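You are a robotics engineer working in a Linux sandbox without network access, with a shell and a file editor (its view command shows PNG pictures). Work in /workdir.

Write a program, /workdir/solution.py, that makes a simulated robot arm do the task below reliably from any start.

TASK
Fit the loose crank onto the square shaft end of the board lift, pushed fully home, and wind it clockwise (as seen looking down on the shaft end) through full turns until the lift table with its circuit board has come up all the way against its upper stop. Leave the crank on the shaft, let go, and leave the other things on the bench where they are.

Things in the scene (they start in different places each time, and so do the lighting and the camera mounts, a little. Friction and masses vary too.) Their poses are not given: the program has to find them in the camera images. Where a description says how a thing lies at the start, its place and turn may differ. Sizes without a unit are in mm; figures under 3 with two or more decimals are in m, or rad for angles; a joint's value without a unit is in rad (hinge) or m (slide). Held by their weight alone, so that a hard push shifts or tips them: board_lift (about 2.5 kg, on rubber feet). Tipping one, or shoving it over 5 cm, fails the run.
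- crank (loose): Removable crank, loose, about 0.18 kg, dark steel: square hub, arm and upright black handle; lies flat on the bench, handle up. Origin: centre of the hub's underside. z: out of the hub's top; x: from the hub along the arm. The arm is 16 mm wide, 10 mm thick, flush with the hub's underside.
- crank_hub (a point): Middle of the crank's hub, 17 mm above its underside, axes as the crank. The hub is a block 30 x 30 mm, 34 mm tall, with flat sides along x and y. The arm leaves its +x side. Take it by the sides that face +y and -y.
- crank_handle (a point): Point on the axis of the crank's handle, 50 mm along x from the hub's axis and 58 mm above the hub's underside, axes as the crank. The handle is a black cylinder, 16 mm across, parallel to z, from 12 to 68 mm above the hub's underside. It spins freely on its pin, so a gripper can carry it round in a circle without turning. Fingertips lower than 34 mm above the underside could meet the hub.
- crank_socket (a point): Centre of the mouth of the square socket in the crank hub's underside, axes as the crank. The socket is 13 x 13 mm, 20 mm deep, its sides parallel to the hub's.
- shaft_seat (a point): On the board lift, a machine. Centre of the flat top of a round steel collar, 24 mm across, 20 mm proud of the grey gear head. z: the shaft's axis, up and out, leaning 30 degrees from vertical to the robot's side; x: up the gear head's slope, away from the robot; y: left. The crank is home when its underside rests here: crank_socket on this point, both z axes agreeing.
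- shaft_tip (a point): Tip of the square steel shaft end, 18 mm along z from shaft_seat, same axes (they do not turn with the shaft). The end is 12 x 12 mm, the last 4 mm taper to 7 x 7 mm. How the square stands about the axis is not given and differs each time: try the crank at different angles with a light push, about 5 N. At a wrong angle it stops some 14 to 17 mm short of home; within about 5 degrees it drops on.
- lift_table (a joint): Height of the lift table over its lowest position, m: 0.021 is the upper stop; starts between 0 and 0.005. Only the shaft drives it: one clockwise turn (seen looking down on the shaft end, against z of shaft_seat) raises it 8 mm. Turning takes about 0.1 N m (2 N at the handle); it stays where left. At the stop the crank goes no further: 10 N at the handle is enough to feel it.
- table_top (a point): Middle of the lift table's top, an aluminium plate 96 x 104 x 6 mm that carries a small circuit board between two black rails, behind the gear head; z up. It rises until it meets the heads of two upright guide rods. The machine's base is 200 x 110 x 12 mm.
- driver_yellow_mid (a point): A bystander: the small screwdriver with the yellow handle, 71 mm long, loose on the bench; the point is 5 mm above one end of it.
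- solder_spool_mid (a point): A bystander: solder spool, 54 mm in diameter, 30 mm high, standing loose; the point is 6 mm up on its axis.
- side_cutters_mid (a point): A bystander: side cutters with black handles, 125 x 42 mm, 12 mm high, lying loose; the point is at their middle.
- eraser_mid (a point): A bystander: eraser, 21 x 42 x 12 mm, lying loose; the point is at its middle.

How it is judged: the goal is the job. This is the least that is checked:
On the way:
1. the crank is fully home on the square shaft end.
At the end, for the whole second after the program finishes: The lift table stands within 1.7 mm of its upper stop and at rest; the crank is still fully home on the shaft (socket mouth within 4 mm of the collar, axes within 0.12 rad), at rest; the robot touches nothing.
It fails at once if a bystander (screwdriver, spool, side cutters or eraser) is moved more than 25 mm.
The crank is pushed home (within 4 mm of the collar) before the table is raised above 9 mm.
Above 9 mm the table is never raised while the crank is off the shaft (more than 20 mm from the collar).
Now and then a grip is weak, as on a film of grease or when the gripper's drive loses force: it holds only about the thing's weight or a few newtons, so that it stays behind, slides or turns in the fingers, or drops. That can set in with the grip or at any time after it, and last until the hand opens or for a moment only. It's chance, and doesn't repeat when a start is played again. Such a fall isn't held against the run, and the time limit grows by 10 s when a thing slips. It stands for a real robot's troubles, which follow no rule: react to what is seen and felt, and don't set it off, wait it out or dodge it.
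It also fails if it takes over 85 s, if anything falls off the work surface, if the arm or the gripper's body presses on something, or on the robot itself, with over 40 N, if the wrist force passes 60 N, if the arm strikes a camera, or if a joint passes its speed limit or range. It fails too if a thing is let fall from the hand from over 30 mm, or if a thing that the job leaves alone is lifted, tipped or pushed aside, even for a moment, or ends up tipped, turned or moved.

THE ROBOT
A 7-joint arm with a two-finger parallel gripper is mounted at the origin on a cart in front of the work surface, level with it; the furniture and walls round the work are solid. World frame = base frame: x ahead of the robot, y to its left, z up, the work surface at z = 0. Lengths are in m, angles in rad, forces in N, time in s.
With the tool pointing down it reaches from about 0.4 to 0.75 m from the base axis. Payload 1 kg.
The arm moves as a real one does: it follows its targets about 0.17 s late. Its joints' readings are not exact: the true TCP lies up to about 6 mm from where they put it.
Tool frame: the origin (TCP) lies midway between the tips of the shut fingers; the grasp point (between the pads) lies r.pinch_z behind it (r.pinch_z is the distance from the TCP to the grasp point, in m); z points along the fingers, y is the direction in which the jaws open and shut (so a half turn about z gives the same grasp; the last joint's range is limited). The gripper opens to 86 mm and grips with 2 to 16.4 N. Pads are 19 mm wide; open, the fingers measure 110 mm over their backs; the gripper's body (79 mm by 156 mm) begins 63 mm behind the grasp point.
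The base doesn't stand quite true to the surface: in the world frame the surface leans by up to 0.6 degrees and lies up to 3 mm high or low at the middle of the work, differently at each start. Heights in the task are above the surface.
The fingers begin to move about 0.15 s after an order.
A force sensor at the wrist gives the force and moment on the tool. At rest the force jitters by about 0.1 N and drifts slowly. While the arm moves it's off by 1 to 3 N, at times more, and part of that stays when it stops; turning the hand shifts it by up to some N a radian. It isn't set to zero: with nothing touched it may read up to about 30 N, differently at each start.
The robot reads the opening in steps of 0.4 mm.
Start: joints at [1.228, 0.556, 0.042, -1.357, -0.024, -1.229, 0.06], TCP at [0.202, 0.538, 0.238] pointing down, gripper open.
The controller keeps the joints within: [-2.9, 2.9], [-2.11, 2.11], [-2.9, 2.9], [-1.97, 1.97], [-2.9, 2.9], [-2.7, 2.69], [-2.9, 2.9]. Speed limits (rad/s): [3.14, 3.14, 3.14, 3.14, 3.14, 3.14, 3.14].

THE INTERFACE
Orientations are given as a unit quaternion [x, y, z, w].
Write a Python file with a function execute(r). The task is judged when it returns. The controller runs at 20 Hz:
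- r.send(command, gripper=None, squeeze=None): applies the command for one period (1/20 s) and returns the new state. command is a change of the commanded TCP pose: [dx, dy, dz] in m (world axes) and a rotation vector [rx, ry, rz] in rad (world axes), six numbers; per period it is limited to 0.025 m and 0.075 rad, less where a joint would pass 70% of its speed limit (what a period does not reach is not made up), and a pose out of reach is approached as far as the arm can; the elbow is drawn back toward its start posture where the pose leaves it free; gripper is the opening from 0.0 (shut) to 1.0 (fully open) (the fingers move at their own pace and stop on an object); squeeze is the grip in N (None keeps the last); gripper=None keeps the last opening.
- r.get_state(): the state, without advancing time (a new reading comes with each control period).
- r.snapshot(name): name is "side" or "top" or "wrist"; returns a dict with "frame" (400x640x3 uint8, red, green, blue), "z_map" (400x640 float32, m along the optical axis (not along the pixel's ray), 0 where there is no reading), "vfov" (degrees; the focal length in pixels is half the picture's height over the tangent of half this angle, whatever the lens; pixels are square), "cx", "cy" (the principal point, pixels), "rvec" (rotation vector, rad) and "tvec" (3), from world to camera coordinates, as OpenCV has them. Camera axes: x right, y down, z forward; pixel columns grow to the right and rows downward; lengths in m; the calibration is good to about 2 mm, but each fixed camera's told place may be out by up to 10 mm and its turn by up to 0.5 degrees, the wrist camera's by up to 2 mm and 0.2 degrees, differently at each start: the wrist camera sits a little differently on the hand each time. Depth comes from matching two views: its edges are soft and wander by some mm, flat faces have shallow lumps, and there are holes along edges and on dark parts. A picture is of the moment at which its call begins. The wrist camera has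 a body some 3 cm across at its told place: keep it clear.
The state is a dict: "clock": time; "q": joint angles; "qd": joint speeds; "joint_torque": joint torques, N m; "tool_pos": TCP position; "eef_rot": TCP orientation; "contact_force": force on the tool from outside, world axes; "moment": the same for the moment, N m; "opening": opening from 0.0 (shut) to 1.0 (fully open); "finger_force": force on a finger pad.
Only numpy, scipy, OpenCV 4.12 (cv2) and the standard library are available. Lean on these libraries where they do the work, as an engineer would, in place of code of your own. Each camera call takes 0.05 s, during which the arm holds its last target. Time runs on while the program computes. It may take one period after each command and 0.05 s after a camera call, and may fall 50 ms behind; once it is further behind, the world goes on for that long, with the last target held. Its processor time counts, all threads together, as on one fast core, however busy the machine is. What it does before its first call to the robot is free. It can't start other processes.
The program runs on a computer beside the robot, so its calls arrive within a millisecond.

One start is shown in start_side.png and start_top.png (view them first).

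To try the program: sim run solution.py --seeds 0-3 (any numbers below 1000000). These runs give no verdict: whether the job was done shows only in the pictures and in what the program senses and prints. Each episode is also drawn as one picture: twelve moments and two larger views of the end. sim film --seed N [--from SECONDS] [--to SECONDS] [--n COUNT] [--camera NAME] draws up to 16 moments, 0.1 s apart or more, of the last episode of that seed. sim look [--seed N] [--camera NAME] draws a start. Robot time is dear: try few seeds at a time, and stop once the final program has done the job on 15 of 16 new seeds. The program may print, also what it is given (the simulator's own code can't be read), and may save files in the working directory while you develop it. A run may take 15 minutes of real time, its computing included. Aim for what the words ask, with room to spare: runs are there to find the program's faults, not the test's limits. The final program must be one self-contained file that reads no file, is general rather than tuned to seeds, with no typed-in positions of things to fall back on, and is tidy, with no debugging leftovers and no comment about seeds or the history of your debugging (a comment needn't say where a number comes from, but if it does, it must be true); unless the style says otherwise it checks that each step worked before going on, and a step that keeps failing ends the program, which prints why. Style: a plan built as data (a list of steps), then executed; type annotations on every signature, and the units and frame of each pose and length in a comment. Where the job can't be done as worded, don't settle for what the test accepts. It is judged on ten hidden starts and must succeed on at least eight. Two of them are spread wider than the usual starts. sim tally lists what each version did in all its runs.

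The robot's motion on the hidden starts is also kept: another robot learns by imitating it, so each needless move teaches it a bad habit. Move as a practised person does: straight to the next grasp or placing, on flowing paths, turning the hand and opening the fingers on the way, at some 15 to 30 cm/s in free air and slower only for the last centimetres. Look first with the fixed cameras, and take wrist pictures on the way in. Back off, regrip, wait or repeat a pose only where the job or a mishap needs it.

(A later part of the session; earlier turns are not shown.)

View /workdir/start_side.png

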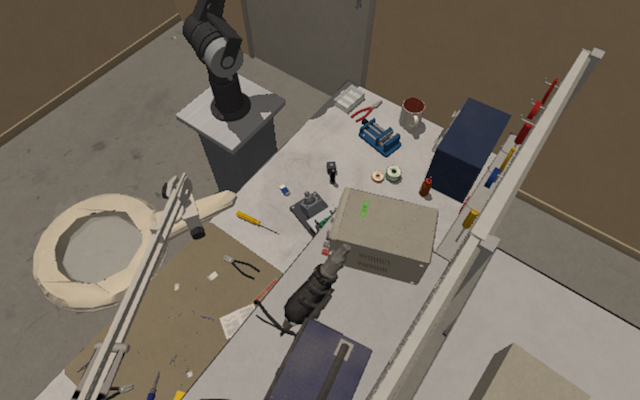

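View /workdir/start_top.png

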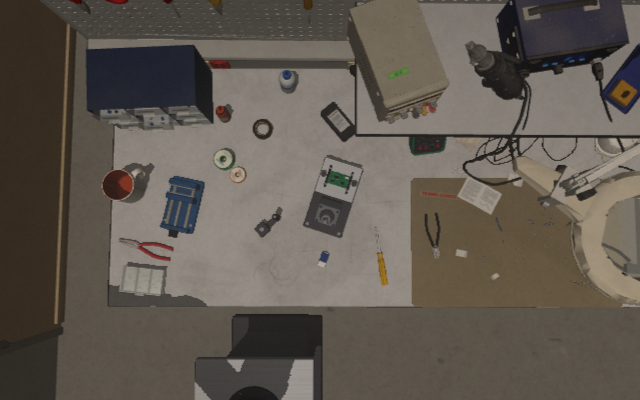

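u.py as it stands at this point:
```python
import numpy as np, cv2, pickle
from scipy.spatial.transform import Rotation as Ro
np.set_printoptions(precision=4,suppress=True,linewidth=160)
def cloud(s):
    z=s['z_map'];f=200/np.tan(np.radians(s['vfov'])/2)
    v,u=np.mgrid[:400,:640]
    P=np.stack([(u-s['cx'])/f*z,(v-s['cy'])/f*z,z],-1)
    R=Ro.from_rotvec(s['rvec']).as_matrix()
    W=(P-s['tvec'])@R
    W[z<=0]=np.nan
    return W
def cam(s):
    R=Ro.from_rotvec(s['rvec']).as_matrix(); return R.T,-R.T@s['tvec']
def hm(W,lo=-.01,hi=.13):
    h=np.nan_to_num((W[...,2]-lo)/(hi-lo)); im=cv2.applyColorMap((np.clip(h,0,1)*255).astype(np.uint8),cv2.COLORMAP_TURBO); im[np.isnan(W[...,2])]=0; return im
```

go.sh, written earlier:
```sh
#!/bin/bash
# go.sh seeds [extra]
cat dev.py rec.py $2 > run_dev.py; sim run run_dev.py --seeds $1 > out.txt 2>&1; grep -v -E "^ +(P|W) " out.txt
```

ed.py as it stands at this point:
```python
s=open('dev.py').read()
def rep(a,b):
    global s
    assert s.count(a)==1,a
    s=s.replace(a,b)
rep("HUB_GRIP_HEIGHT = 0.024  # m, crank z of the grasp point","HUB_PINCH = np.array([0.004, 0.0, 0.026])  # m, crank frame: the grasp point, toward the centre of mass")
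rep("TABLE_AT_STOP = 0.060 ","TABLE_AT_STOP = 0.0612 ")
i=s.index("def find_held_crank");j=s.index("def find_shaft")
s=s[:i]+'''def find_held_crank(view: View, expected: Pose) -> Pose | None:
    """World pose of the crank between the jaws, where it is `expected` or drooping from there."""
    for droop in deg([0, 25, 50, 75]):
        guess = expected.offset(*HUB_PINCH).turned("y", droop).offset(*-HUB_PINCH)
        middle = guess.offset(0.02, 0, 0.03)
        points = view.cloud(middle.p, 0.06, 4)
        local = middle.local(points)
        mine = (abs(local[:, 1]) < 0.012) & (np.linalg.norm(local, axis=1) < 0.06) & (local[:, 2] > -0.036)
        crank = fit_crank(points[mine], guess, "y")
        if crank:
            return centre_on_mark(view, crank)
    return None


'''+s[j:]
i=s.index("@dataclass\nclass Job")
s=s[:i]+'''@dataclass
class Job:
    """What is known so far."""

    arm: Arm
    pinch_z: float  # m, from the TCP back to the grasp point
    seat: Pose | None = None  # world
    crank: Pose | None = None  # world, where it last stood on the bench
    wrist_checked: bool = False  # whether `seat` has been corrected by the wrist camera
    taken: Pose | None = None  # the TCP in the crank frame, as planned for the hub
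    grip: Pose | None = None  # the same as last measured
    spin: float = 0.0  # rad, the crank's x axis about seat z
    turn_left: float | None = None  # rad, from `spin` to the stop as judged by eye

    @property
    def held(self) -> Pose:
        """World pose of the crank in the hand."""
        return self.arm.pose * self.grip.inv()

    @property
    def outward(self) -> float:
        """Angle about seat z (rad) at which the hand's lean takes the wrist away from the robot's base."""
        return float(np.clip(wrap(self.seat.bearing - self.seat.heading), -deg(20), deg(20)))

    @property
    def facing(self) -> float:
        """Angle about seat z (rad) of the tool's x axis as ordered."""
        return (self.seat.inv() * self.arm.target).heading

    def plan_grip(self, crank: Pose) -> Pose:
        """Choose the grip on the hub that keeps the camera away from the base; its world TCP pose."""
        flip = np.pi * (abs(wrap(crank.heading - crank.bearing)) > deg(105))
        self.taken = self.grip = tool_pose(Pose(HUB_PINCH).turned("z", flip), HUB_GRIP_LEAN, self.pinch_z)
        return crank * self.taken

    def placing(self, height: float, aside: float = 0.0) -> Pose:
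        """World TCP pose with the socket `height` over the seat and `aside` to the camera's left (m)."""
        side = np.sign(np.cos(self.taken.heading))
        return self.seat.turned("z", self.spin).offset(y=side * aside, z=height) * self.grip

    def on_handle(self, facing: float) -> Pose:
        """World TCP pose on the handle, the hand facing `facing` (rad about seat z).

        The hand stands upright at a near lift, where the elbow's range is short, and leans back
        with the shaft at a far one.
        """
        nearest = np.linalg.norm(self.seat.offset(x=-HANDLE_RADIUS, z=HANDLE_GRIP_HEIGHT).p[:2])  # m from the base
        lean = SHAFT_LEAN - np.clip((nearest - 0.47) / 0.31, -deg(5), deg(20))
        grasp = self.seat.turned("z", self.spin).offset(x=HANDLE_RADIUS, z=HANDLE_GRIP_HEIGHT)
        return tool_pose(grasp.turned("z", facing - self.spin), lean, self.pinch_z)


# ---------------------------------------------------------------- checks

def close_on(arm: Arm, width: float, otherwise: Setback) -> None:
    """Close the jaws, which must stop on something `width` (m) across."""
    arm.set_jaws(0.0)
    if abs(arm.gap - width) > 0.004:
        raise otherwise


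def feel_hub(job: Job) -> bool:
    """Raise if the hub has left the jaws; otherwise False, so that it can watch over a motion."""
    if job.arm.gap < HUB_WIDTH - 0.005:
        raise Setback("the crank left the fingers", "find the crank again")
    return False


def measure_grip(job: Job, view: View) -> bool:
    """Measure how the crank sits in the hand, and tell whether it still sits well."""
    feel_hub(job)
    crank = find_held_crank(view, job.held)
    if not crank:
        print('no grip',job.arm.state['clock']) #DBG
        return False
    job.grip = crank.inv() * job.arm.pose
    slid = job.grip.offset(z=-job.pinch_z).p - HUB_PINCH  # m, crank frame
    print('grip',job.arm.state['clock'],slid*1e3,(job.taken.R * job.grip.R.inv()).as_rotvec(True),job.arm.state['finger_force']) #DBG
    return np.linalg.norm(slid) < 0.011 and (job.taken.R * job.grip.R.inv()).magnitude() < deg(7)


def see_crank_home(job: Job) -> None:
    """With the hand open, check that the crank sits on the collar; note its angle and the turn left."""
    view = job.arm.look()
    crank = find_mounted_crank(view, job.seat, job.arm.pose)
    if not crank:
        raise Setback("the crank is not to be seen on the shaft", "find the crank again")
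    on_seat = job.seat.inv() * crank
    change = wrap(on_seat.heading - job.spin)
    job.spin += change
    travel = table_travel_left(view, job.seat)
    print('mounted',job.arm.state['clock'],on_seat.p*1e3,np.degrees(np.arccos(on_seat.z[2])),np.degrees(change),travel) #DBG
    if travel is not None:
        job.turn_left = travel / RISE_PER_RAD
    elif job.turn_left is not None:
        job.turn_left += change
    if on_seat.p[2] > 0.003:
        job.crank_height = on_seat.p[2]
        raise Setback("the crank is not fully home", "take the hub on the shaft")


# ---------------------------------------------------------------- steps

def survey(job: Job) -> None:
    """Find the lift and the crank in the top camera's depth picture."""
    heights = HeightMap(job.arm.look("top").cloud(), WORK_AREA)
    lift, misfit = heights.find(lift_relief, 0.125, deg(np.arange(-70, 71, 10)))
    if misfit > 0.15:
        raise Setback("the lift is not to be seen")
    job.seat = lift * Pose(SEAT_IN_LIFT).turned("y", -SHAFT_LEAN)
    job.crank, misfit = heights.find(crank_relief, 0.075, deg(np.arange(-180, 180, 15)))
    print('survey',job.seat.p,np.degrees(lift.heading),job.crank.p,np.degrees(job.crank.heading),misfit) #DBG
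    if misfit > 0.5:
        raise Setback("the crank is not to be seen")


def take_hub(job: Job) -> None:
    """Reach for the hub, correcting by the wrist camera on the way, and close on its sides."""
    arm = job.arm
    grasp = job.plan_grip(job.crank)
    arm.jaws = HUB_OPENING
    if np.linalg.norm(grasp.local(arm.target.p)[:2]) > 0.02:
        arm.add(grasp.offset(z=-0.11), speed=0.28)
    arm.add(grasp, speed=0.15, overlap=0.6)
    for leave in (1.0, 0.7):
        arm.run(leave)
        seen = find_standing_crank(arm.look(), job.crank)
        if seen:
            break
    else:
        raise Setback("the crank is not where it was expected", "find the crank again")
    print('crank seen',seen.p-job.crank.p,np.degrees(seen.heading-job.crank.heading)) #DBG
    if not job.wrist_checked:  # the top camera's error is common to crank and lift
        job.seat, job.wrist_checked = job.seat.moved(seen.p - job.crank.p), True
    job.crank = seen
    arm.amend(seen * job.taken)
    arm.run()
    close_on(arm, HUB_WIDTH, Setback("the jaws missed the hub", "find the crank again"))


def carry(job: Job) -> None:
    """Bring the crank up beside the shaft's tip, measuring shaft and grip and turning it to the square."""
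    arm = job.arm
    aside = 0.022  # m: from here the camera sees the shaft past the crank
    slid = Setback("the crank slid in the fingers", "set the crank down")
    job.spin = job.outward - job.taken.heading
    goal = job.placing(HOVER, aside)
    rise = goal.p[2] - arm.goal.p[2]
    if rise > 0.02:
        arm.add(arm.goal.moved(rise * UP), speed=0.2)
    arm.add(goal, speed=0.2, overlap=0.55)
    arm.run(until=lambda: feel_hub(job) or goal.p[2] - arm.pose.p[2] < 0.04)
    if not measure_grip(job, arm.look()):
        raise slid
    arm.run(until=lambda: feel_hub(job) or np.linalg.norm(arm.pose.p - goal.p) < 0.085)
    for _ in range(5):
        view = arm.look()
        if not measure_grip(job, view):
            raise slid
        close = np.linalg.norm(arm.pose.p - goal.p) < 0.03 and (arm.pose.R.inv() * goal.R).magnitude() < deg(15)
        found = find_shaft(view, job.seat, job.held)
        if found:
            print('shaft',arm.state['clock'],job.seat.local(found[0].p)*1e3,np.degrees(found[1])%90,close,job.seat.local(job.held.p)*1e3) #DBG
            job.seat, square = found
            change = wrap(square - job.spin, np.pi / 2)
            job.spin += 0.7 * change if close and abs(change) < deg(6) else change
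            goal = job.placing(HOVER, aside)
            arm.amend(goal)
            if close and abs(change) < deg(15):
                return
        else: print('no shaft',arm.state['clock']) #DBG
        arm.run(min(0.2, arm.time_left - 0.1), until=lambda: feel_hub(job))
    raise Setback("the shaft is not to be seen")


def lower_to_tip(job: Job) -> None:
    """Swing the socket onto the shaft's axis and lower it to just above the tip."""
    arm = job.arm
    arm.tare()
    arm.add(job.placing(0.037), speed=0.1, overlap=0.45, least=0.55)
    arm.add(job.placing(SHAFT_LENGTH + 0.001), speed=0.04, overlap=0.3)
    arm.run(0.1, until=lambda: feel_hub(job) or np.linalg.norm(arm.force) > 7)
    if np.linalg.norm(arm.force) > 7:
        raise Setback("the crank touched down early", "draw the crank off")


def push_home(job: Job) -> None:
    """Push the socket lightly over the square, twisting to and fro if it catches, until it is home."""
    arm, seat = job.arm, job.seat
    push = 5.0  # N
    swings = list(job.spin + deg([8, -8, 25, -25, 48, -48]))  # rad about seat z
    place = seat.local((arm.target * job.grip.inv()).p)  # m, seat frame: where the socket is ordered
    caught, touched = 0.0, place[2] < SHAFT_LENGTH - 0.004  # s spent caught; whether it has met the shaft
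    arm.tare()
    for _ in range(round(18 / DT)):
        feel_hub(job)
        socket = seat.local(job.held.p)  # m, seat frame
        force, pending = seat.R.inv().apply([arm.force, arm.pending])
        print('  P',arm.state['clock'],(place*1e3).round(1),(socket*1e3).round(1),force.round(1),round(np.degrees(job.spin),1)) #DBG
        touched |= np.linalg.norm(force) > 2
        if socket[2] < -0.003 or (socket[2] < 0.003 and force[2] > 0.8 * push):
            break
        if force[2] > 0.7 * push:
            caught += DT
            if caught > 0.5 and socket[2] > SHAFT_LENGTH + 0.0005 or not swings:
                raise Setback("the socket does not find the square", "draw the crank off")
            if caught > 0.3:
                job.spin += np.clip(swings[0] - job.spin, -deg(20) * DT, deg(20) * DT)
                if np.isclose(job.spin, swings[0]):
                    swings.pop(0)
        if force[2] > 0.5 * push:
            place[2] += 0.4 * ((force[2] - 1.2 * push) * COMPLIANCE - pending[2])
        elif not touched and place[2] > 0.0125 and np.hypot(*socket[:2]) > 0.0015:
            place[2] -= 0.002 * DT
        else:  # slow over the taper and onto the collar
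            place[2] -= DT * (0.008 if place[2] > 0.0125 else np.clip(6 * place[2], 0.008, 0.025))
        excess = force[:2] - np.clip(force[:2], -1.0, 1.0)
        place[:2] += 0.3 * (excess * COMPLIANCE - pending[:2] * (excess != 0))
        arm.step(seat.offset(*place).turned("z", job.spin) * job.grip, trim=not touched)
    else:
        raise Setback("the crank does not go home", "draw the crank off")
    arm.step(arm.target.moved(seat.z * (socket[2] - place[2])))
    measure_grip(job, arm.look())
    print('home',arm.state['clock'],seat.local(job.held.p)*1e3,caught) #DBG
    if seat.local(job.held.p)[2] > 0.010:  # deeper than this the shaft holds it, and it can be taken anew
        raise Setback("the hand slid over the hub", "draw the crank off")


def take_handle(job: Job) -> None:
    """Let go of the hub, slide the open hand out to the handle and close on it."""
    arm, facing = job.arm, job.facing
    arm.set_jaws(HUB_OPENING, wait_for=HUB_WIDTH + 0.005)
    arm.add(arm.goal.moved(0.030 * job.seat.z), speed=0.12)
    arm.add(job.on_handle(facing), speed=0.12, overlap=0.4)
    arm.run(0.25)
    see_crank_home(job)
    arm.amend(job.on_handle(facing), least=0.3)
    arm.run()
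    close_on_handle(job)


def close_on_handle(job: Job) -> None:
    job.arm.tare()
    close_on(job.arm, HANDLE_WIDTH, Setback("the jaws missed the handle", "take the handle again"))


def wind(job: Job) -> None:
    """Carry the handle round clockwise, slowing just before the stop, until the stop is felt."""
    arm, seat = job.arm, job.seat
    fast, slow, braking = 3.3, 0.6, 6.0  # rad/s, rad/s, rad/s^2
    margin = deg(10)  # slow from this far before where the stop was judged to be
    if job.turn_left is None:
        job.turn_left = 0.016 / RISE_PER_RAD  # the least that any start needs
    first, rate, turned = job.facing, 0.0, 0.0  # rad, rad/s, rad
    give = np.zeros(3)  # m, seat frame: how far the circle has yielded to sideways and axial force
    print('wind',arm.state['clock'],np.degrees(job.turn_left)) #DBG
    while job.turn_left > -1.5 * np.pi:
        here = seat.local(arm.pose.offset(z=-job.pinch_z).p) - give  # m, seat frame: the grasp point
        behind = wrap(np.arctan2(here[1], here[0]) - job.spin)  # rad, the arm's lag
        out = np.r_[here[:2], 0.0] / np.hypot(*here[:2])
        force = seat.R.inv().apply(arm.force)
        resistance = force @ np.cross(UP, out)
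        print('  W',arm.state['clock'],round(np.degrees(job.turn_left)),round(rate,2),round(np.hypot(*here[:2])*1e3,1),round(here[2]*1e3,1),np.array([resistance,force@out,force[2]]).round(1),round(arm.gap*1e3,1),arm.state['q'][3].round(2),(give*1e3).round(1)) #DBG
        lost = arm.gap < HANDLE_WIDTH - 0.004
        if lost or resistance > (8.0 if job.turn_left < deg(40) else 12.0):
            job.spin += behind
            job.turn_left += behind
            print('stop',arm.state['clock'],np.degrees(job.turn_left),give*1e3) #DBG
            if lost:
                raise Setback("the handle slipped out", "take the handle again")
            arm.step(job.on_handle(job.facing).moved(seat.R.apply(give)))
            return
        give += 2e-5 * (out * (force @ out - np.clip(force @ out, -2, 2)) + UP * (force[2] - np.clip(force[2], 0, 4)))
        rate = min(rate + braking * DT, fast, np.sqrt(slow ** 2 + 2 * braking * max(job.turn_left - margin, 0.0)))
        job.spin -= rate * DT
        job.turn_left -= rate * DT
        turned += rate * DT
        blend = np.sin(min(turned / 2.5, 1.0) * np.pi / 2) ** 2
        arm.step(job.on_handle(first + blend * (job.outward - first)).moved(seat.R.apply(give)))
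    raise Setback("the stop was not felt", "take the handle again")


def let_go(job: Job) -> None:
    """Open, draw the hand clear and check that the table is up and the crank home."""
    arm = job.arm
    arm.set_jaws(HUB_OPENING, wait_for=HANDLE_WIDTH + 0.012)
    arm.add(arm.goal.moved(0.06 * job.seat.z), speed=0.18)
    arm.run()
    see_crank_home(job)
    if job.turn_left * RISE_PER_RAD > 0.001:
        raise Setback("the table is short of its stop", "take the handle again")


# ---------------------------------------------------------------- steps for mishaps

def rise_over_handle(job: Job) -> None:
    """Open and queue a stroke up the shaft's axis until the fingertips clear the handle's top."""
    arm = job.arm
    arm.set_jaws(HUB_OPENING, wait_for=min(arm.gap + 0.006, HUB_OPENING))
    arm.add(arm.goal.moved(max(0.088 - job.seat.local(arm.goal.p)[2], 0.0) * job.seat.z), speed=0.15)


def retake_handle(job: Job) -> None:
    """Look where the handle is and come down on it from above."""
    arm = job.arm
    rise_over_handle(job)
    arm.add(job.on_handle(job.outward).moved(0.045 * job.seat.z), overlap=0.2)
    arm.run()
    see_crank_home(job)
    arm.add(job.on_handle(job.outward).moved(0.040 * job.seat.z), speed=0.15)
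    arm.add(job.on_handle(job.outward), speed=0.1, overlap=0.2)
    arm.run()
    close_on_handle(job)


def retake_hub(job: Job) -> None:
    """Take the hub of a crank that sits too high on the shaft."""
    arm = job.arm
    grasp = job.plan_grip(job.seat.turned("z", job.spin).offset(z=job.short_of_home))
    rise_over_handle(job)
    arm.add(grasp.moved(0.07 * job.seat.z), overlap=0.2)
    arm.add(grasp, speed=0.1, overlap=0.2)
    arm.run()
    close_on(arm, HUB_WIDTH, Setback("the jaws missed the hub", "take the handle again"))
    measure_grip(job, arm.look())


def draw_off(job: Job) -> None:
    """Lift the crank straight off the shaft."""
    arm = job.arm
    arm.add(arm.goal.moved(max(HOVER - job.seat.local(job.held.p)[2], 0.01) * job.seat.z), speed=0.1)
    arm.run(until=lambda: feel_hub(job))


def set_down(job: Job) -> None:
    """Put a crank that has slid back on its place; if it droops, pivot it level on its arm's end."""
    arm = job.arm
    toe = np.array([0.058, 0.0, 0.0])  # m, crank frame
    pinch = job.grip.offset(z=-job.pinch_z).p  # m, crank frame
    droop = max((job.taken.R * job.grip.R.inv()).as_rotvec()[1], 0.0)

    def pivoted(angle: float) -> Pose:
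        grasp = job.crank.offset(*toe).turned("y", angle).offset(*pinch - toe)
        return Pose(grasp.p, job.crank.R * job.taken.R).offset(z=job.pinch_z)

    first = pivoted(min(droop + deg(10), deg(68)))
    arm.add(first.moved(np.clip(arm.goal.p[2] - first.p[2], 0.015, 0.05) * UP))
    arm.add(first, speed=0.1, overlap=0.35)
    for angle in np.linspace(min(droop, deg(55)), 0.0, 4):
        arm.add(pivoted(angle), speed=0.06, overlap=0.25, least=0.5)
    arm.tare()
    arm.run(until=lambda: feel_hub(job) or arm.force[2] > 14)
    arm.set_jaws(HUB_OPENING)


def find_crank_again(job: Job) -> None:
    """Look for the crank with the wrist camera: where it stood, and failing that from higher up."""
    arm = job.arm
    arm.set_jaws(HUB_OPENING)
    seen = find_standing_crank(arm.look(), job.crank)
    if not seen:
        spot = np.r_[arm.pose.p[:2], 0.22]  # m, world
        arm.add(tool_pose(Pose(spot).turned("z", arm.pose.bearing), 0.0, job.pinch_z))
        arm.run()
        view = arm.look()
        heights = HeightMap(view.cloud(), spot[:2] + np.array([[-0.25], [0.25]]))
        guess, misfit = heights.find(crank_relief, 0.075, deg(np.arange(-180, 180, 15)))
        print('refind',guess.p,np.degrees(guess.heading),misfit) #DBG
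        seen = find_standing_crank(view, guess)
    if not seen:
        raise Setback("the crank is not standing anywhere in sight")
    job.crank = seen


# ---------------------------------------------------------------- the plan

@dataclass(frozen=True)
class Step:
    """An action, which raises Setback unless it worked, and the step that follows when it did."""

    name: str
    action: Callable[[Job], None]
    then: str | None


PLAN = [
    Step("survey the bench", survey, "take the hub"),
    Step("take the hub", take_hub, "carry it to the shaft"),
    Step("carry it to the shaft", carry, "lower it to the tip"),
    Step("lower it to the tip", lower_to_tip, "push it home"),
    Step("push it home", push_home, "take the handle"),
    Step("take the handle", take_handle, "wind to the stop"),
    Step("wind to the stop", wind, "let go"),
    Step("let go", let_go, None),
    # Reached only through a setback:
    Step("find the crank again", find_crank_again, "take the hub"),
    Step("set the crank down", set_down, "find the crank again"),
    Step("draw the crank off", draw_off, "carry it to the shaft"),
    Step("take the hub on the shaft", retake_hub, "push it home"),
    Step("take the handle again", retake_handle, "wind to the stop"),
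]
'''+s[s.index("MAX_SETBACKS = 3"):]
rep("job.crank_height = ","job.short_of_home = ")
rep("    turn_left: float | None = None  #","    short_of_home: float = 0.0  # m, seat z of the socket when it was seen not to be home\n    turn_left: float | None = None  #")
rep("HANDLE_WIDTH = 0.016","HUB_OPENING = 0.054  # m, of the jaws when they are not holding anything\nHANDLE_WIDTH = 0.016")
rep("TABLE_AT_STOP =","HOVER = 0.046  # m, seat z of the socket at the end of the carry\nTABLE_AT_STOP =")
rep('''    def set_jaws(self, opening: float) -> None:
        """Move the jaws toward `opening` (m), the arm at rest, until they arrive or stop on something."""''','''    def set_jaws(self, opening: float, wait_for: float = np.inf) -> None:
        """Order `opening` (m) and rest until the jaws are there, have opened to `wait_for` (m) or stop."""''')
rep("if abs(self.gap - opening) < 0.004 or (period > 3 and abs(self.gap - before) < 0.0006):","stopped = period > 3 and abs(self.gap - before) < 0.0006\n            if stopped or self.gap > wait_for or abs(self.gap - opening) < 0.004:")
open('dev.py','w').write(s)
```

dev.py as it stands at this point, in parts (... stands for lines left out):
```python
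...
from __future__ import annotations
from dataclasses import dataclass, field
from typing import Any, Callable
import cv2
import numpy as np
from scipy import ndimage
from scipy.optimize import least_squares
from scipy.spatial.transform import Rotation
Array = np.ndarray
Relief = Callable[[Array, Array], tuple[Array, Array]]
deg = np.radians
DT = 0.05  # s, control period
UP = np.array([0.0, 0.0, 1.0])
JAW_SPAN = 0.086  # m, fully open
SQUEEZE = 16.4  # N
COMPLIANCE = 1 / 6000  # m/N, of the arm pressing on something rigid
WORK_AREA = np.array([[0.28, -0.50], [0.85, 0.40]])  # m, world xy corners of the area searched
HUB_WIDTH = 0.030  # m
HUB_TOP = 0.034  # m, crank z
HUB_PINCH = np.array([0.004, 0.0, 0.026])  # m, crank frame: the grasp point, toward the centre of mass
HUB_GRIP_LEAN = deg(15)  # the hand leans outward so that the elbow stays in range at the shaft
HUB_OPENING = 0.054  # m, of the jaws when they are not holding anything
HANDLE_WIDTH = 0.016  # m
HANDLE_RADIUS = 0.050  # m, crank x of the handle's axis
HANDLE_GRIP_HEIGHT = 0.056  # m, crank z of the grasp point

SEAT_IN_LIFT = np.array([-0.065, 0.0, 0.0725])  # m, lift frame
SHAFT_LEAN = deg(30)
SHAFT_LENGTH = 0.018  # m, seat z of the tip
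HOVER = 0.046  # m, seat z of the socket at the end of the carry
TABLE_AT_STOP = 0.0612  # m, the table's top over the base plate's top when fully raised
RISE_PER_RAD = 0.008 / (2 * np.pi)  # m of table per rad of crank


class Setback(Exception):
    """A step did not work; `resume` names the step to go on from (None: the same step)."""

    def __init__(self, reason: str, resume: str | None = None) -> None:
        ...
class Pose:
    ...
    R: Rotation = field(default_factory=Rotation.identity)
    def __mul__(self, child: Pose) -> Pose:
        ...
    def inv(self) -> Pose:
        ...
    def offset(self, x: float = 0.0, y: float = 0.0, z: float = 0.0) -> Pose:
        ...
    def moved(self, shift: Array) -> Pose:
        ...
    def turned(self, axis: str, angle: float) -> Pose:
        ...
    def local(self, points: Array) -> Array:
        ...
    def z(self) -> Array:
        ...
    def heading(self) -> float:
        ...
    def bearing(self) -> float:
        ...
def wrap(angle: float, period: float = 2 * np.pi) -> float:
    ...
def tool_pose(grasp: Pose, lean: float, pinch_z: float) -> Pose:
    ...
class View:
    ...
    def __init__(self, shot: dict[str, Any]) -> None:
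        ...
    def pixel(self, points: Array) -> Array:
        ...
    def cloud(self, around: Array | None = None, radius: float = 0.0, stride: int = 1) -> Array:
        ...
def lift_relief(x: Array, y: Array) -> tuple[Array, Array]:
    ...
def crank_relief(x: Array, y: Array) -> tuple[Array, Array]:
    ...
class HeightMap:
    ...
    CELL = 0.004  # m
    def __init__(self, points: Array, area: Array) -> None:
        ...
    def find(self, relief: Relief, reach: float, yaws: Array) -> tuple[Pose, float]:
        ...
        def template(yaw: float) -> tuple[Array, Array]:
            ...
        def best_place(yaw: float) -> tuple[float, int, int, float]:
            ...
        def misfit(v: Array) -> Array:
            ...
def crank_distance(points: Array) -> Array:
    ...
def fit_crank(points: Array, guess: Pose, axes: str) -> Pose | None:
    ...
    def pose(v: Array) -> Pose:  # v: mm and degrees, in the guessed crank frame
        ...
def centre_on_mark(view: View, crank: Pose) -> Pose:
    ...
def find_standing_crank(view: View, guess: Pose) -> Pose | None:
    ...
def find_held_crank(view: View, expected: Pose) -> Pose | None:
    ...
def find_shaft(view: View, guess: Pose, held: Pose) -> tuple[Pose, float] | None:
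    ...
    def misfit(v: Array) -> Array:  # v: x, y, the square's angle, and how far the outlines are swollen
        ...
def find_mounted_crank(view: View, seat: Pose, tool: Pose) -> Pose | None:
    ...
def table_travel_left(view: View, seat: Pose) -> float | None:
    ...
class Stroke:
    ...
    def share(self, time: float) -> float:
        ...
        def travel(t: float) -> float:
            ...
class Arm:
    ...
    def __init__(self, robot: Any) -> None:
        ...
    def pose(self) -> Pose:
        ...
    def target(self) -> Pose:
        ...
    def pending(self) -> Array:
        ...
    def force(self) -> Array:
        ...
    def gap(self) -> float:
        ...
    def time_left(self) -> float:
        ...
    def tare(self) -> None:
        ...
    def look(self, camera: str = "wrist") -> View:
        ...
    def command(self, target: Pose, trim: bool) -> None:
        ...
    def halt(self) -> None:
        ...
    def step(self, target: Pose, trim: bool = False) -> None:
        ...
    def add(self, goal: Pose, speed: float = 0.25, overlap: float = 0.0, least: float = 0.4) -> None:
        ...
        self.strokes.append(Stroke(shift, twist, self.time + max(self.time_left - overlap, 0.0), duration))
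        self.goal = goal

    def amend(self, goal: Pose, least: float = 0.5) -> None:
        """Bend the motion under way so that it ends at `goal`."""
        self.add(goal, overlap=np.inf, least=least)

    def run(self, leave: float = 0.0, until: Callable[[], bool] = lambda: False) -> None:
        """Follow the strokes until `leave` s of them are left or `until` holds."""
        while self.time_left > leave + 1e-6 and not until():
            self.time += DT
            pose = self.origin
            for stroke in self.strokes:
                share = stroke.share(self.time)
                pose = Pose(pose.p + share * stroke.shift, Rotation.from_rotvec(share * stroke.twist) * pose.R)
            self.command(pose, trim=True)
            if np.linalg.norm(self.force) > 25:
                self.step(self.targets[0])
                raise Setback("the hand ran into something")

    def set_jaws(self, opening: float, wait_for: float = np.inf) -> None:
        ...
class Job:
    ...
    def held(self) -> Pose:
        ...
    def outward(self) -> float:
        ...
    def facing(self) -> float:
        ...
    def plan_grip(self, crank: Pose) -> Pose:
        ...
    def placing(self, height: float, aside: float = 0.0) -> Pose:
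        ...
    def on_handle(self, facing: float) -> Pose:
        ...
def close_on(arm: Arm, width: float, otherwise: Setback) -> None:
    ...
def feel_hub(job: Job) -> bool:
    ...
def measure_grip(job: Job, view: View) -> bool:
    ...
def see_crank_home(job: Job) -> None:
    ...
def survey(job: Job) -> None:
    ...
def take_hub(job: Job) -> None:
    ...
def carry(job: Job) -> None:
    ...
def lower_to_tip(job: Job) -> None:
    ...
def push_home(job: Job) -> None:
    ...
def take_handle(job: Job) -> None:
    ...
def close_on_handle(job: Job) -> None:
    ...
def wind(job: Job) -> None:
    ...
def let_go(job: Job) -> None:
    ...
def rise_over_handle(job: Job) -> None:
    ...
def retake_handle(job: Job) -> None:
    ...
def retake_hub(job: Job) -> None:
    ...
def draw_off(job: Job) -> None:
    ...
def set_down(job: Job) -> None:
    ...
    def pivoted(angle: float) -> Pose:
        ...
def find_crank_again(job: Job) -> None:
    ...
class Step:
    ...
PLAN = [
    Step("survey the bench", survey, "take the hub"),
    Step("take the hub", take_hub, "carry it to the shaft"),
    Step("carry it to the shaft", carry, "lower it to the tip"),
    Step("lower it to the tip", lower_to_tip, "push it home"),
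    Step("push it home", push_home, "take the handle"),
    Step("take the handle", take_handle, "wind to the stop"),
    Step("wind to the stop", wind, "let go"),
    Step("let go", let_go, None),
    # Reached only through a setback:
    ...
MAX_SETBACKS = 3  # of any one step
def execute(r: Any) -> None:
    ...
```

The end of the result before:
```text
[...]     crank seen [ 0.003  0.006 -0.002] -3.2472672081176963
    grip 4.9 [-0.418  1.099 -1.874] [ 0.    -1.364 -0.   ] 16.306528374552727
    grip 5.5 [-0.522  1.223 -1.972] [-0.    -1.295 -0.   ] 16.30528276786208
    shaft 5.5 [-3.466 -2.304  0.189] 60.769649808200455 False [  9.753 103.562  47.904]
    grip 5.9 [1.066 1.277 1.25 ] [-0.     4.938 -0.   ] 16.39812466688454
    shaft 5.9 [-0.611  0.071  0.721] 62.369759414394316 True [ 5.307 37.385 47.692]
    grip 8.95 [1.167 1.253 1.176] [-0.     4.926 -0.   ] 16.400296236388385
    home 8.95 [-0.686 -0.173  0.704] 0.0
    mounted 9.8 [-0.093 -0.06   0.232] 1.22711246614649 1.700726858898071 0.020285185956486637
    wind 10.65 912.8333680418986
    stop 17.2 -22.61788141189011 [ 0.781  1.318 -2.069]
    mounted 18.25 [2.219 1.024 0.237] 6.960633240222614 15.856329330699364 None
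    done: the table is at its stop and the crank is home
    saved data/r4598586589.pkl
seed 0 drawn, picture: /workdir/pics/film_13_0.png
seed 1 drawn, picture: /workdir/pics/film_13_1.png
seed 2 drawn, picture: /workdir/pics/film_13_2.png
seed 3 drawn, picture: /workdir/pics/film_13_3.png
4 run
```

```bash
cd /workdir; cat > t6.py <<'E'
from u import *; from dev import *; import sys
ims=[]
for f in sys.argv[1:]:
    log,pics=pickle.load(open(f'data/{f}.pkl','rb'))
    m=HeightMap(View(pics[0]).cloud(),WORK_AREA);lift,_=m.find(lift_relief,.125,deg(np.arange(-70,71,10)));seat=lift*Pose(SEAT_IN_LIFT).turned('y',-SHAFT_LEAN)
    for p in pics[2:6]:
        T=Pose(p['state']['tool_pos'],Rotation.from_quat(p['state']['eef_rot']))
        o=find_shaft(View(p),seat,T*tool_pose(Pose(HUB_PINCH),deg(15),.0115).inv())
        if o: seat=o[0]
    p=pics[-1];v=View(p);T=Pose(p['state']['tool_pos'],Rotation.from_quat(p['state']['eef_rot']))
    c=find_mounted_crank(v,seat,T);on=seat.inv()*c;print(on.p*1e3,on.R.as_euler('ZYX',True))
    F=seat.turned('z',on.heading);P=F.local(v.cloud());P=P[(np.linalg.norm(P[:,:2],axis=1)<.065)&(P[:,2]<.075)&(P[:,2]>-.024)]
    im=np.zeros((520,1200,3),np.uint8)
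    im[(390-P[:,2]*5000).astype(int),np.clip(150+P[:,0]*5000,0,479).astype(int)]=(0,255,0)
    im[(390-P[:,2]*5000).astype(int),np.clip(620+P[:,1]*5000,480,760).astype(int)]=(0,255,255)
    for a,b in(((-15,0),(15,34)),((15,0),(58,10)),((42,12),(58,68)),((79,0),(109,34)),((86,12),(102,68))): cv2.rectangle(im,(150+5*a[0],390-5*a[1]),(150+5*b[0],390-5*b[1]),(255,255,255))
    im[:400,770:]=p['frame'][:,100:530,::-1];ims.append(im)
cv2.imwrite('pics/a.png',np.vstack(ims))
E
python3 t6.py r4595309998 r4599949275 r4598586589; awk '/seed 3: ran/,0' out.txt | grep -E "^ +W" | tail -42;  awk '/seed 2: ran/,/seed 3/' out.txt | grep -E "^ +P"
```

View /workdir/pics/a.png

```text
[-0.3834  2.2125  1.0731] [-139.9068    2.6121    0.7769]
[1.3436 0.3992 0.9985] [-137.9724    4.5314    1.1922]
[2.218  1.0238 0.2354] [133.9955   6.6513  -2.0565]
      W 15.15 109 3.3 49.5 57.6 [3.3 0.1 2. ] 15.5 -1.54 [ 0.8  1.3 -1. ]
      W 15.2 100 3.3 50.1 57.0 [2.7 0.9 4.7] 15.5 -1.56 [ 0.8  1.3 -1. ]
      W 15.25 90 3.3 50.7 56.3 [1.6 1.1 6.5] 15.5 -1.58 [ 0.8  1.3 -1. ]
      W 15.3 81 3.3 51.2 56.0 [1.6 0.8 6.4] 15.5 -1.61 [ 0.8  1.3 -1. ]
      W 15.35 71 3.3 51.6 55.7 [ 1.5 -1.   6. ] 15.5 -1.63 [ 0.8  1.3 -0.9]
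      W 15.4 62 3.3 51.8 55.6 [ 1.4 -1.7  5. ] 15.5 -1.66 [ 0.8  1.3 -0.9]
      W 15.45 53 3.3 52.2 55.4 [ 1.6 -2.2  4.8] 15.5 -1.68 [ 0.8  1.3 -0.9]
      W 15.5 44 3.04 52.5 55.3 [ 2.3 -2.9  3.2] 15.5 -1.7 [ 0.8  1.3 -0.8]
      W 15.55 36 2.73 52.5 55.4 [ 1.9 -1.9  1.4] 15.5 -1.73 [ 0.8  1.3 -0.8]
      W 15.6 29 2.41 52.5 55.4 [ 1.4 -1.   0.6] 15.5 -1.75 [ 0.8  1.3 -0.8]
      W 15.65 23 2.09 52.5 55.5 [ 1.6 -2.3  0.8] 15.5 -1.76 [ 0.8  1.3 -0.8]
      W 15.7 18 1.76 52.4 55.6 [ 2.4 -1.5 -0.6] 15.5 -1.78 [ 0.8  1.3 -0.8]
      W 15.75 14 1.43 52.2 55.8 [ 1.9 -0.4 -0.5] 15.5 -1.79 [ 0.8  1.3 -0.9]
      W 15.8 11 1.09 51.9 56.1 [ 1.7 -0.2 -1.5] 15.5 -1.8 [ 0.8  1.3 -0.9]
      W 15.85 9 0.73 51.7 56.4 [ 1.8  0.8 -1.9] 15.5 -1.8 [ 0.8  1.3 -0.9]
      W 15.9 7 0.6 51.5 56.6 [ 1.6  0.6 -1.8] 15.5 -1.81 [ 0.8  1.3 -0.9]
      W 15.95 5 0.6 51.4 56.8 [ 1.5 -0.2 -2. ] 15.5 -1.81 [ 0.8  1.3 -1. ]
      W 16.0 4 0.6 51.3 56.9 [ 1.9 -0.2 -2.6] 15.5 -1.81 [ 0.8  1.3 -1. ]
      W 16.05 2 0.6 51.3 57.0 [ 2.3  0.7 -2.7] 15.5 -1.81 [ 0.8  1.3 -1.1]
      W 16.1 0 0.6 51.2 57.2 [ 2.1  0.8 -2.9] 15.5 -1.81 [ 0.8  1.3 -1.1]
      W 16.15 -2 0.6 51.2 57.2 [ 2.   0.5 -2.4] 15.5 -1.81 [ 0.8  1.3 -1.2]
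      W 16.2 -3 0.6 51.1 57.3 [ 1.8  0.5 -2.2] 15.5 -1.81 [ 0.8  1.3 -1.2]
      W 16.25 -5 0.6 51.1 57.3 [ 1.8  0.2 -1.6] 15.5 -1.81 [ 0.8  1.3 -1.3]
      W 16.3 -7 0.6 51.1 57.3 [ 1.9  0.3 -1.4] 15.5 -1.81 [ 0.8  1.3 -1.3]
      W 16.35 -8 0.6 51.1 57.3 [ 2.1  0.4 -1.9] 15.5 -1.81 [ 0.8  1.3 -1.3]
      W 16.4 -10 0.6 51.2 57.3 [ 2.5  0.2 -1.6] 15.5 -1.81 [ 0.8  1.3 -1.4]
      W 16.45 -12 0.6 51.3 57.4 [ 2.  -0.3 -2. ] 15.5 -1.81 [ 0.8  1.3 -1.4]
      W 16.5 -14 0.6 51.3 57.4 [ 2.2 -0.8 -2.3] 15.5 -1.81 [ 0.8  1.3 -1.4]
      W 16.55 -15 0.6 51.3 57.5 [ 2.2 -1.1 -2.8] 15.5 -1.81 [ 0.8  1.3 -1.5]
      W 16.6 -17 0.6 51.2 57.6 [ 2.  -0.2 -2.7] 15.5 -1.81 [ 0.8  1.3 -1.5]
      W 16.65 -19 0.6 51.1 57.7 [ 2.2 -0.5 -2.2] 15.5 -1.81 [ 0.8  1.3 -1.6]
      W 16.7 -20 0.6 51.0 57.8 [ 2.3 -0.7 -2. ] 15.5 -1.8 [ 0.8  1.3 -1.6]
      W 16.75 -22 0.6 51.0 57.8 [ 2.3 -0.5 -2.5] 15.5 -1.8 [ 0.8  1.3 -1.7]
      W 16.8 -24 0.6 50.9 57.9 [ 2.2  0.2 -2.8] 15.5 -1.8 [ 0.8  1.3 -1.7]
      W 16.85 -26 0.6 50.8 58.2 [ 3.8  0.1 -2.8] 15.5 -1.8 [ 0.8  1.3 -1.8]
      W 16.9 -27 0.6 50.7 58.4 [ 4.4  0.5 -2.4] 15.5 -1.8 [ 0.8  1.3 -1.8]
      W 16.95 -29 0.6 50.6 58.5 [ 5.2  0.6 -1.9] 15.5 -1.79 [ 0.8  1.3 -1.9]
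      W 17.0 -31 0.6 50.5 58.6 [ 6.   0.3 -2. ] 15.5 -1.79 [ 0.8  1.3 -1.9]
      W 17.05 -33 0.6 50.3 58.8 [ 6.4  0.7 -1.6] 15.5 -1.79 [ 0.8  1.3 -2. ]
      W 17.1 -34 0.6 50.0 59.0 [ 7.2  0.7 -1.5] 15.5 -1.79 [ 0.8  1.3 -2. ]
      W 17.15 -36 0.6 49.8 59.3 [ 7.9  0.6 -1.7] 15.5 -1.79 [ 0.8  1.3 -2. ]
      W 17.2 -38 0.6 49.7 59.4 [ 8.3  0.6 -2. ] 15.5 -1.78 [ 0.8  1.3 -2.1]
      P 7.7583 [ 0.  -0.  19.2] [-3.4  2.2 20.4] [0. 0. 0.] -54.2
      P 7.8083 [ 0.  -0.  19.1] [-3.9  2.2 19.5] [ 0.2 -0.   0.2] -54.2
      P 7.8583 [ 0. -0. 19.] [-4.2  2.  18.9] [ 0.  -0.1  0.3] -54.2
      P 7.9083 [ 0.  -0.  18.9] [-3.8  1.8 18.6] [ 0.  -0.1  0.3] -54.2
      P 7.9583 [ 0.  -0.  18.8] [-2.7  1.4 18.3] [ 0.5 -0.1  0.4] -54.2
      P 8.0083 [ 0.  -0.  18.7] [-1.6  1.1 18.2] [0.9 0.1 0.5] -54.2
      P 8.0583 [ 0.  -0.  18.6] [-1.   0.8 18.1] [0.8 0.2 0.5] -54.2
      P 8.1083 [ 0.  -0.  18.2] [-0.7  0.7 18. ] [0.9 0.3 0.5] -54.2
      P 8.1583 [ 0.  -0.  17.8] [-0.3  0.7 17.9] [0.6 0.2 0.3] -54.2
      P 8.2083 [ 0.  -0.  17.4] [-0.   0.5 17.7] [0.4 0.2 0.2] -54.2
      P 8.2583 [ 0. -0. 17.] [ 0.2  0.4 17.4] [0.4 0.3 0.1] -54.2
      P 8.3083 [ 0.  -0.  16.6] [ 0.3  0.3 17.1] [0.3 0.4 0.1] -54.2
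      P 8.3583 [ 0.  -0.  16.2] [ 0.3  0.3 16.8] [0.3 0.2 0.2] -54.2
      P 8.4083 [ 0.  -0.  15.8] [ 0.4  0.2 16.4] [0.7 0.2 0.2] -54.2
      P 8.4583 [ 0.  -0.  15.4] [ 0.4  0.2 16.1] [ 0.8  0.3 -0.1] -54.2
      P 8.5083 [ 0. -0. 15.] [ 0.4  0.1 15.7] [ 0.5  0.  -0. ] -54.2
      P 8.5583 [ 0.  -0.  14.6] [ 0.4  0.1 15.4] [ 0.6  0.1 -0. ] -54.2
      P 8.6083 [ 0.  -0.  14.2] [ 0.4  0.  15. ] [ 0.5 -0.  -0.2] -54.2
      P 8.6583 [ 0.  -0.  13.8] [ 0.4  0.  14.7] [0.6 0.1 0. ] -54.2
      P 8.7083 [ 0.  -0.  13.4] [ 0.3 -0.1 14.3] [ 0.4 -0.  -0. ] -54.2
      P 8.7583 [ 0. -0. 13.] [ 0.1 -0.1 14. ] [0.3 0.  0.2] -54.2
      P 8.8083 [ 0.  -0.  12.6] [-0.1 -0.1 13.6] [ 0.5 -0.3  0.1] -54.2
      P 8.8583 [ 0.  -0.  12.2] [-0.2 -0.1 13.2] [ 0.2 -0.1  0.3] -54.2
      P 8.9083 [ 0.  -0.  10.9] [-0.2 -0.1 12.8] [0.2 0.1 0.3] -54.2
      P 8.9583 [ 0.  -0.   9.7] [-0.2 -0.  12.4] [-0.2  0.1  0.3] -54.2
      P 9.0083 [ 0.  -0.   8.4] [-0.2 -0.  11.6] [-0.4  0.1  0.8] -54.2
      P 9.0583 [ 0.  -0.   7.2] [-0.2 -0.  10.6] [-0.  -0.1  0.6] -54.2
      P 9.1083 [ 0.  -0.   5.9] [-0.2 -0.   9.5] [-0.4  0.   0.6] -54.2
      P 9.1583 [ 0.  -0.   4.7] [-0.3 -0.   8.4] [-0.4 -0.4  0. ] -54.2
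      P 9.2083 [ 0.  -0.   3.4] [-0.3 -0.   7.2] [-0.5 -0.1 -0.1] -54.2
      P 9.2583 [ 0.  -0.   2.4] [-0.3  0.   6. ] [-0.7  0.1  0.1] -54.2
      P 9.3083 [ 0.  -0.   1.7] [-0.3  0.   4.8] [-0.5 -0.   0.4] -54.2
      P 9.3583 [ 0.  -0.   1.2] [-0.3  0.   3.7] [-0.4  0.1  0.7] -54.2
      P 9.4083 [ 0.  -0.   0.8] [-0.3  0.1  2.8] [-0.9  0.2  0.7] -54.2
      P 9.4583 [ 0.  -0.   0.4] [-0.3  0.1  2.1] [-0.6  0.   0.8] -54.2
      P 9.5083 [ 0. -0. -0.] [-0.3  0.1  1.5] [-1.1 -0.5  0.7] -54.2
      P 9.5583 [-0.  -0.  -0.4] [-0.3  0.   1. ] [-1.1 -0.4  0.8] -54.2
      P 9.6083 [-0.  -0.  -0.8] [-0.3  0.   0.6] [-1.4 -0.3  0.9] -54.2
      P 9.6583 [-0.  -0.  -1.2] [-0.3  0.1  0.2] [-1.1 -0.2  1. ] -54.2
      P 9.7083 [-0.  -0.  -1.6] [-0.3  0.1  0.1] [-1.4 -0.1  3.5] -54.2
      P 9.7583 [-0.  -0.  -1.3] [-0.3  0.1  0.1] [-1.6 -0.3  7.2] -54.2
```

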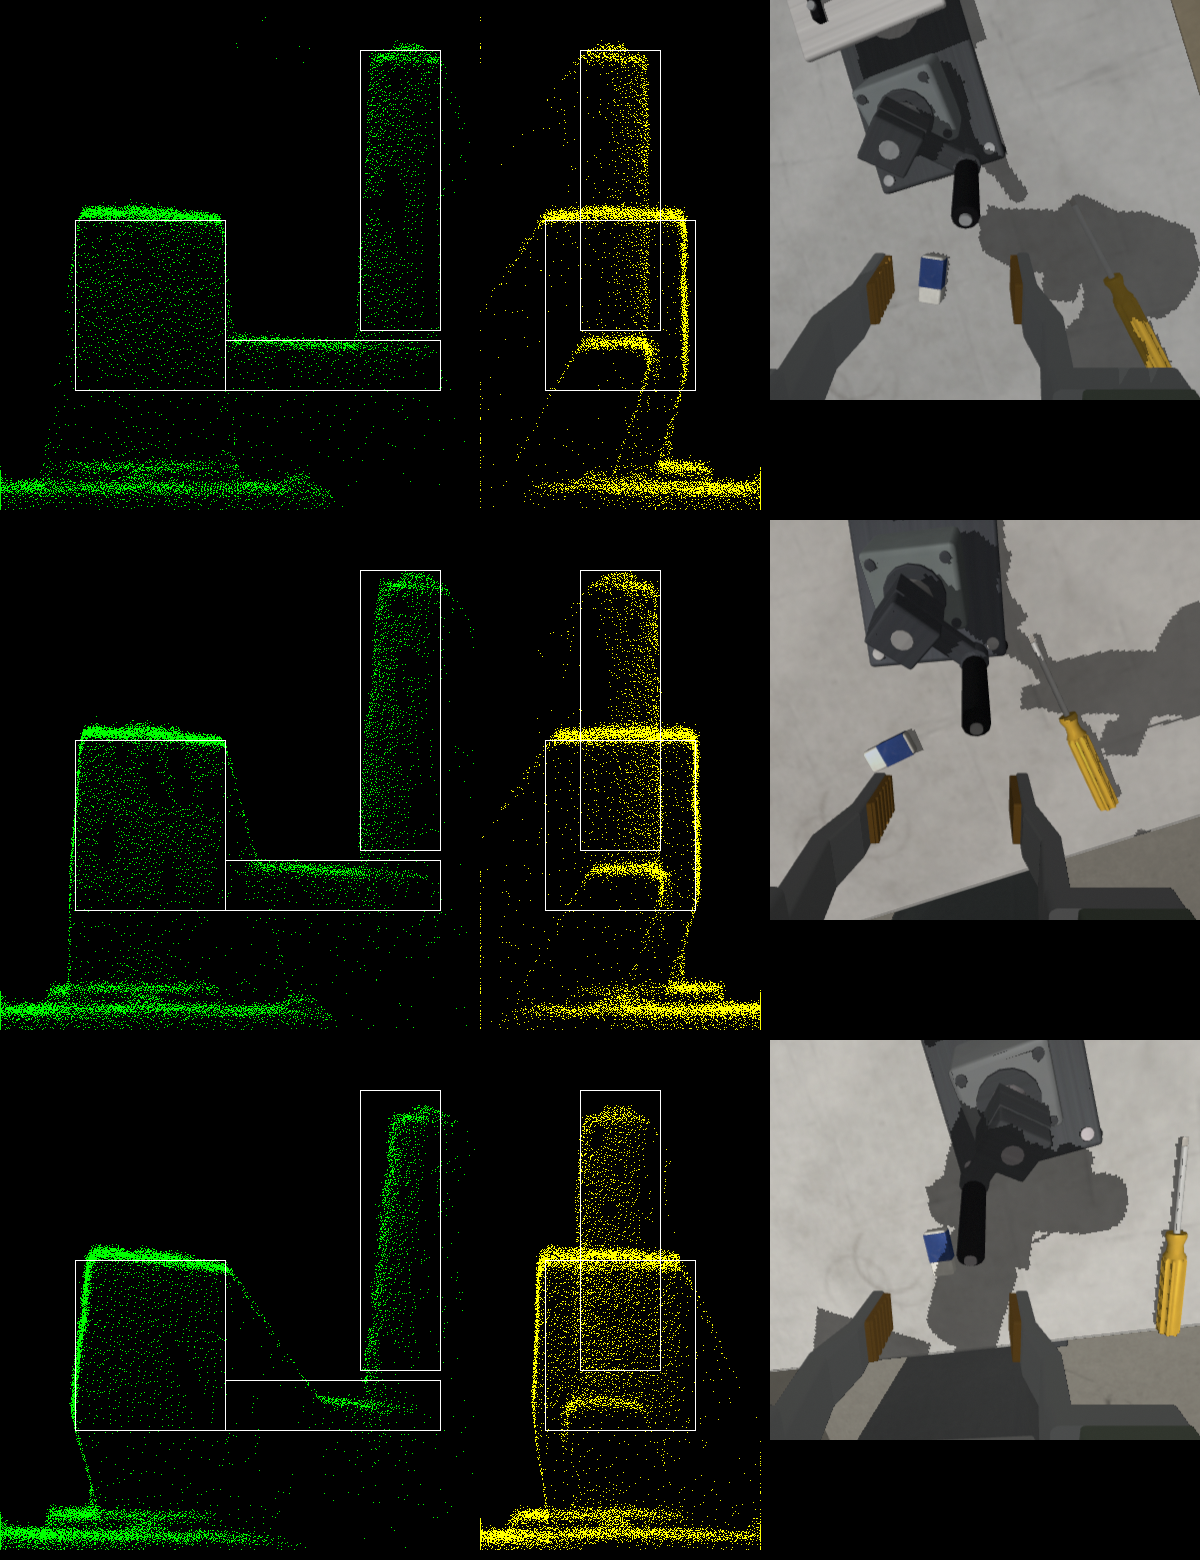

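```bash
cd /workdir; cat > ed.py <<'E'
s=open('dev.py').read()
def rep(a,b):
    global s
    assert s.count(a)==1,a
    s=s.replace(a,b)
rep('''            arm.step(job.on_handle(job.facing).moved(seat.R.apply(give)))
            return
''','''            job.spin += STOP_SPRING
            job.turn_left += STOP_SPRING
            arm.add(job.on_handle(job.facing).moved(seat.R.apply(give)), speed=0.08)
            arm.run(trim=False)
            return
''')
rep('until the stop is felt."""','''until the stop is felt.

    Then ease off, as a crank let go under load springs back and is left cocked on the shaft.
    """''')
rep("RISE_PER_RAD = ","STOP_SPRING = deg(11)  # how far the handle gives at the stop before it is felt\nRISE_PER_RAD = ")
rep("until: Callable[[], bool] = lambda: False) -> None:","until: Callable[[], bool] = lambda: False, trim: bool = True) -> None:")
rep("self.command(pose, trim=True)","self.command(pose, trim)")
rep("job.spin += 0.7 * change if close and abs(change) < deg(6) else change","job.spin += 0.6 * change if close and abs(change) < deg(10) else change")
rep('''        elif not touched and place[2] > 0.0125 and np.hypot(*socket[:2]) > 0.0015:
            place[2] -= 0.002 * DT
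        else:  # slow over the taper and onto the collar
''','''        elif touched or place[2] < 0.016 or np.hypot(*socket[:2]) < 0.0018:  # slow over taper and collar
''')
open('dev.py','w').write(s)
E
python3 ed.py
cat > mk.sh <<'E'
#!/bin/bash
# mk.sh seeds kind grasp_no delay duration
cat > fault.py <<F

_s0=_Rec.send
def _send(s,c,gripper=None,squeeze=None):
    t=s.r.get_state()['clock'];f=s.__dict__.setdefault('f',dict(n=0,prev=1,t0=None,over=False))
    if gripper==0 and f['prev']>0:
        f['n']+=1
        if f['n']==$3: f['t0']=t+$4
    if gripper>0 and f['t0']: f['over']=True
    f['prev']=gripper
    if f['t0'] and not f['over'] and f['t0']<=t<f['t0']+$5:
        if '$2'=='weak': squeeze=2.
        else: gripper=s.r.get_state()['opening']+.01 if s.r.get_state()['opening']<(.38 if $3==1 else .3) else (.38 if $3==1 else .3)
    return _s0(s,c,gripper,squeeze)
_Rec.send=_send
F
./go.sh $1 fault.py
E
chmod +x mk.sh; ./mk.sh 3 weak 1 0.5 99; ./mk.sh 2 open 2 2.0 0.8; ./mk.sh 1 open 1 0.7 0.5
```

```text
seed 3: ran (21.02 s, 0.38 s of it while the program computed)
  peaks (forces smoothed over 0.04 s; joint_speed as a share of its limit): {'wrist_N': 7.29, 'joint_speed': 0.36}
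  printed:
    survey [ 0.485 -0.229  0.075] 3.654258841086249 [ 0.454 -0.036  0.001] 27.66499479387416 0.178523232970892
    crank seen [ 0.003  0.006 -0.002] -3.443950421611111
    grip 4.85 [-0.299  1.083  1.075] [0.  1.4 0. ] 1.9998989976011217
    grip 5.5 [-0.277  1.24   1.001] [-0.     1.337  0.   ] 1.998671555193141
    shaft 5.5 [-3.711 -2.582  0.159] 61.11000435455048 False [  7.806 103.517  45.633]
    grip 5.9 [-0.267  1.245  1.132] [0.  2.6 0. ] 1.998135380781605
    shaft 5.9 [-0.481  0.226  0.788] 61.141871764640314 True [ 8.444 36.464 47.896]
    no grip 9.15
    home 9.15 [ 0.628  0.808 -3.723] 0.0
    10.1 s, take the handle: the crank is not to be seen on the shaft
    refind [ 0.342 -0.179 -0.003] 124.77253163001062 0.40236122279864156
    crank seen [-0.001 -0.001  0.   ] 4.847650973818389
    grip 13.9583 [ 1.925 -1.829 -2.607] [ 0.     8.803 -0.   ] 16.37279986762838
    14.0 s, carry it to the shaft: the crank slid in the fingers
    refind [ 0.349 -0.18  -0.003] 124.05908511955334 0.28264388392121503
    17.9 s, find the crank again: the crank is not standing anywhere in sight
    refind [ 0.348 -0.18  -0.003] 123.81348695532351 0.2773738904953423
    18.4 s, find the crank again: the crank is not standing anywhere in sight
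    refind [ 0.349 -0.18  -0.003] 124.47567899616276 0.2783703536169494
    19.0 s, find the crank again: the crank is not standing anywhere in sight
    refind [ 0.349 -0.18  -0.003] 124.52528301541655 0.2772748114643361
    19.6 s, find the crank again: the crank is not standing anywhere in sight
    giving up: 'find the crank again' keeps failing
    saved data/r4709789742.pkl
seed 3 drawn, picture: /workdir/pics/film_14_3.png
1 run
seed 2: ran (22.3 s, 0.2 s of it while the program computed)
  peaks (forces smoothed over 0.04 s; joint_speed as a share of its limit): {'wrist_N': 9.87, 'joint_speed': 0.24}
  printed:
    survey [ 0.536 -0.207  0.077] -16.34712762979734 [0.465 0.042 0.007] -16.009199314888978 0.1528150171496587
    crank seen [-0.005 -0.007 -0.004] -1.006641043050132
    4.5 s, carry it to the shaft: the crank left the fingers
    crank seen [-0.    -0.001  0.   ] 0.7583805773272828
    grip 6.95 [-0.479  1.335 -0.67 ] [ 0.    -0.995 -0.   ] 16.31124114152044
    grip 7.85 [-0.918  1.438 -0.646] [ 0.   -1.11  0.  ] 16.310596391558647
    shaft 7.85 [-4.832 -1.255  3.523] 47.12462267457627 False [-30.237  86.419  66.862]
    grip 8.8 [-0.711  1.438 -0.55 ] [ 0.    -0.785 -0.   ] 16.30600579082966
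    shaft 8.8 [-1.05   0.703 -0.18 ] 36.565649166505736 True [ 9.722 13.966 45.397]
    grip 12.05 [-0.481  1.423 -0.652] [ 0.    -1.057  0.   ] 16.304944292642176
    home 12.05 [-0.216  0.015  0.112] 0.05
    mounted 12.95 [ 0.158 -0.499 -0.097] 0.7557584032940473 -0.15024694648963602 0.017992617008691057
    wind 13.8 809.6677653910975
    stop 19.35 -6.700534545325186 [0.971 1.331 0.616]
    mounted 20.95 [ 1.597 -0.637  0.889] 5.050252140846366 1.753011504672367 None
    done: the table is at its stop and the crank is home
    saved data/r4748950640.pkl
seed 2 drawn, picture: /workdir/pics/film_15_2.png
1 run
seed 1: ran (23.27 s, 0.12 s of it while the program computed)
  peaks (forces smoothed over 0.04 s; joint_speed as a share of its limit): {'wrist_N': 12.16, 'joint_speed': 0.28}
  printed:
    survey [ 0.572 -0.159  0.067] 18.20950612644964 [ 0.463  0.021 -0.003] 4.396909718487596 0.11856112312568674
    crank seen [ 0.009 -0.015  0.005] -1.6569057761012664
    no grip 4.7167
    4.7 s, carry it to the shaft: the crank slid in the fingers
    5.0 s, set the crank down: the crank left the fingers
    crank seen [-0.001 -0.001  0.   ] -14.085173499705741
    grip 7.7667 [ 0.701 -0.15   0.23 ] [-0.     0.026  0.   ] 16.27687400614377
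    grip 8.5167 [ 0.901 -0.27   0.29 ] [ 0.    -0.242  0.   ] 16.27517186687328
    shaft 8.5167 [-3.532 -1.402  4.598] 19.475190835839026 False [ -5.884 102.603  54.415]
    grip 9.5167 [ 0.93  -0.266  0.331] [-0.    -0.214  0.   ] 16.276560507249087
    shaft 9.5167 [-0.755  0.036  0.279] 20.998526983899886 True [-5.359 18.884 46.265]
    grip 12.4167 [ 0.721 -0.185  0.152] [-0.   -0.33  0.  ] 16.274532254319638
    home 12.4167 [ 0.442 -0.133  0.559] 0.0
    mounted 13.3167 [0.13  0.73  0.405] 0.34228280988437376 -1.8989393305671463 0.019751294214460407
    wind 14.1667 888.8082396507183
    stop 20.2667 -8.55865781593536 [-0.36   0.839  0.618]
    mounted 21.9167 [-1.671  6.07   1.492] 1.8952218853215885 5.845313388183756 0.00027800256067071413
    done: the table is at its stop and the crank is home
    saved data/r4779763978.pkl
seed 1 drawn, picture: /workdir/pics/film_16_1.png
1 run
```

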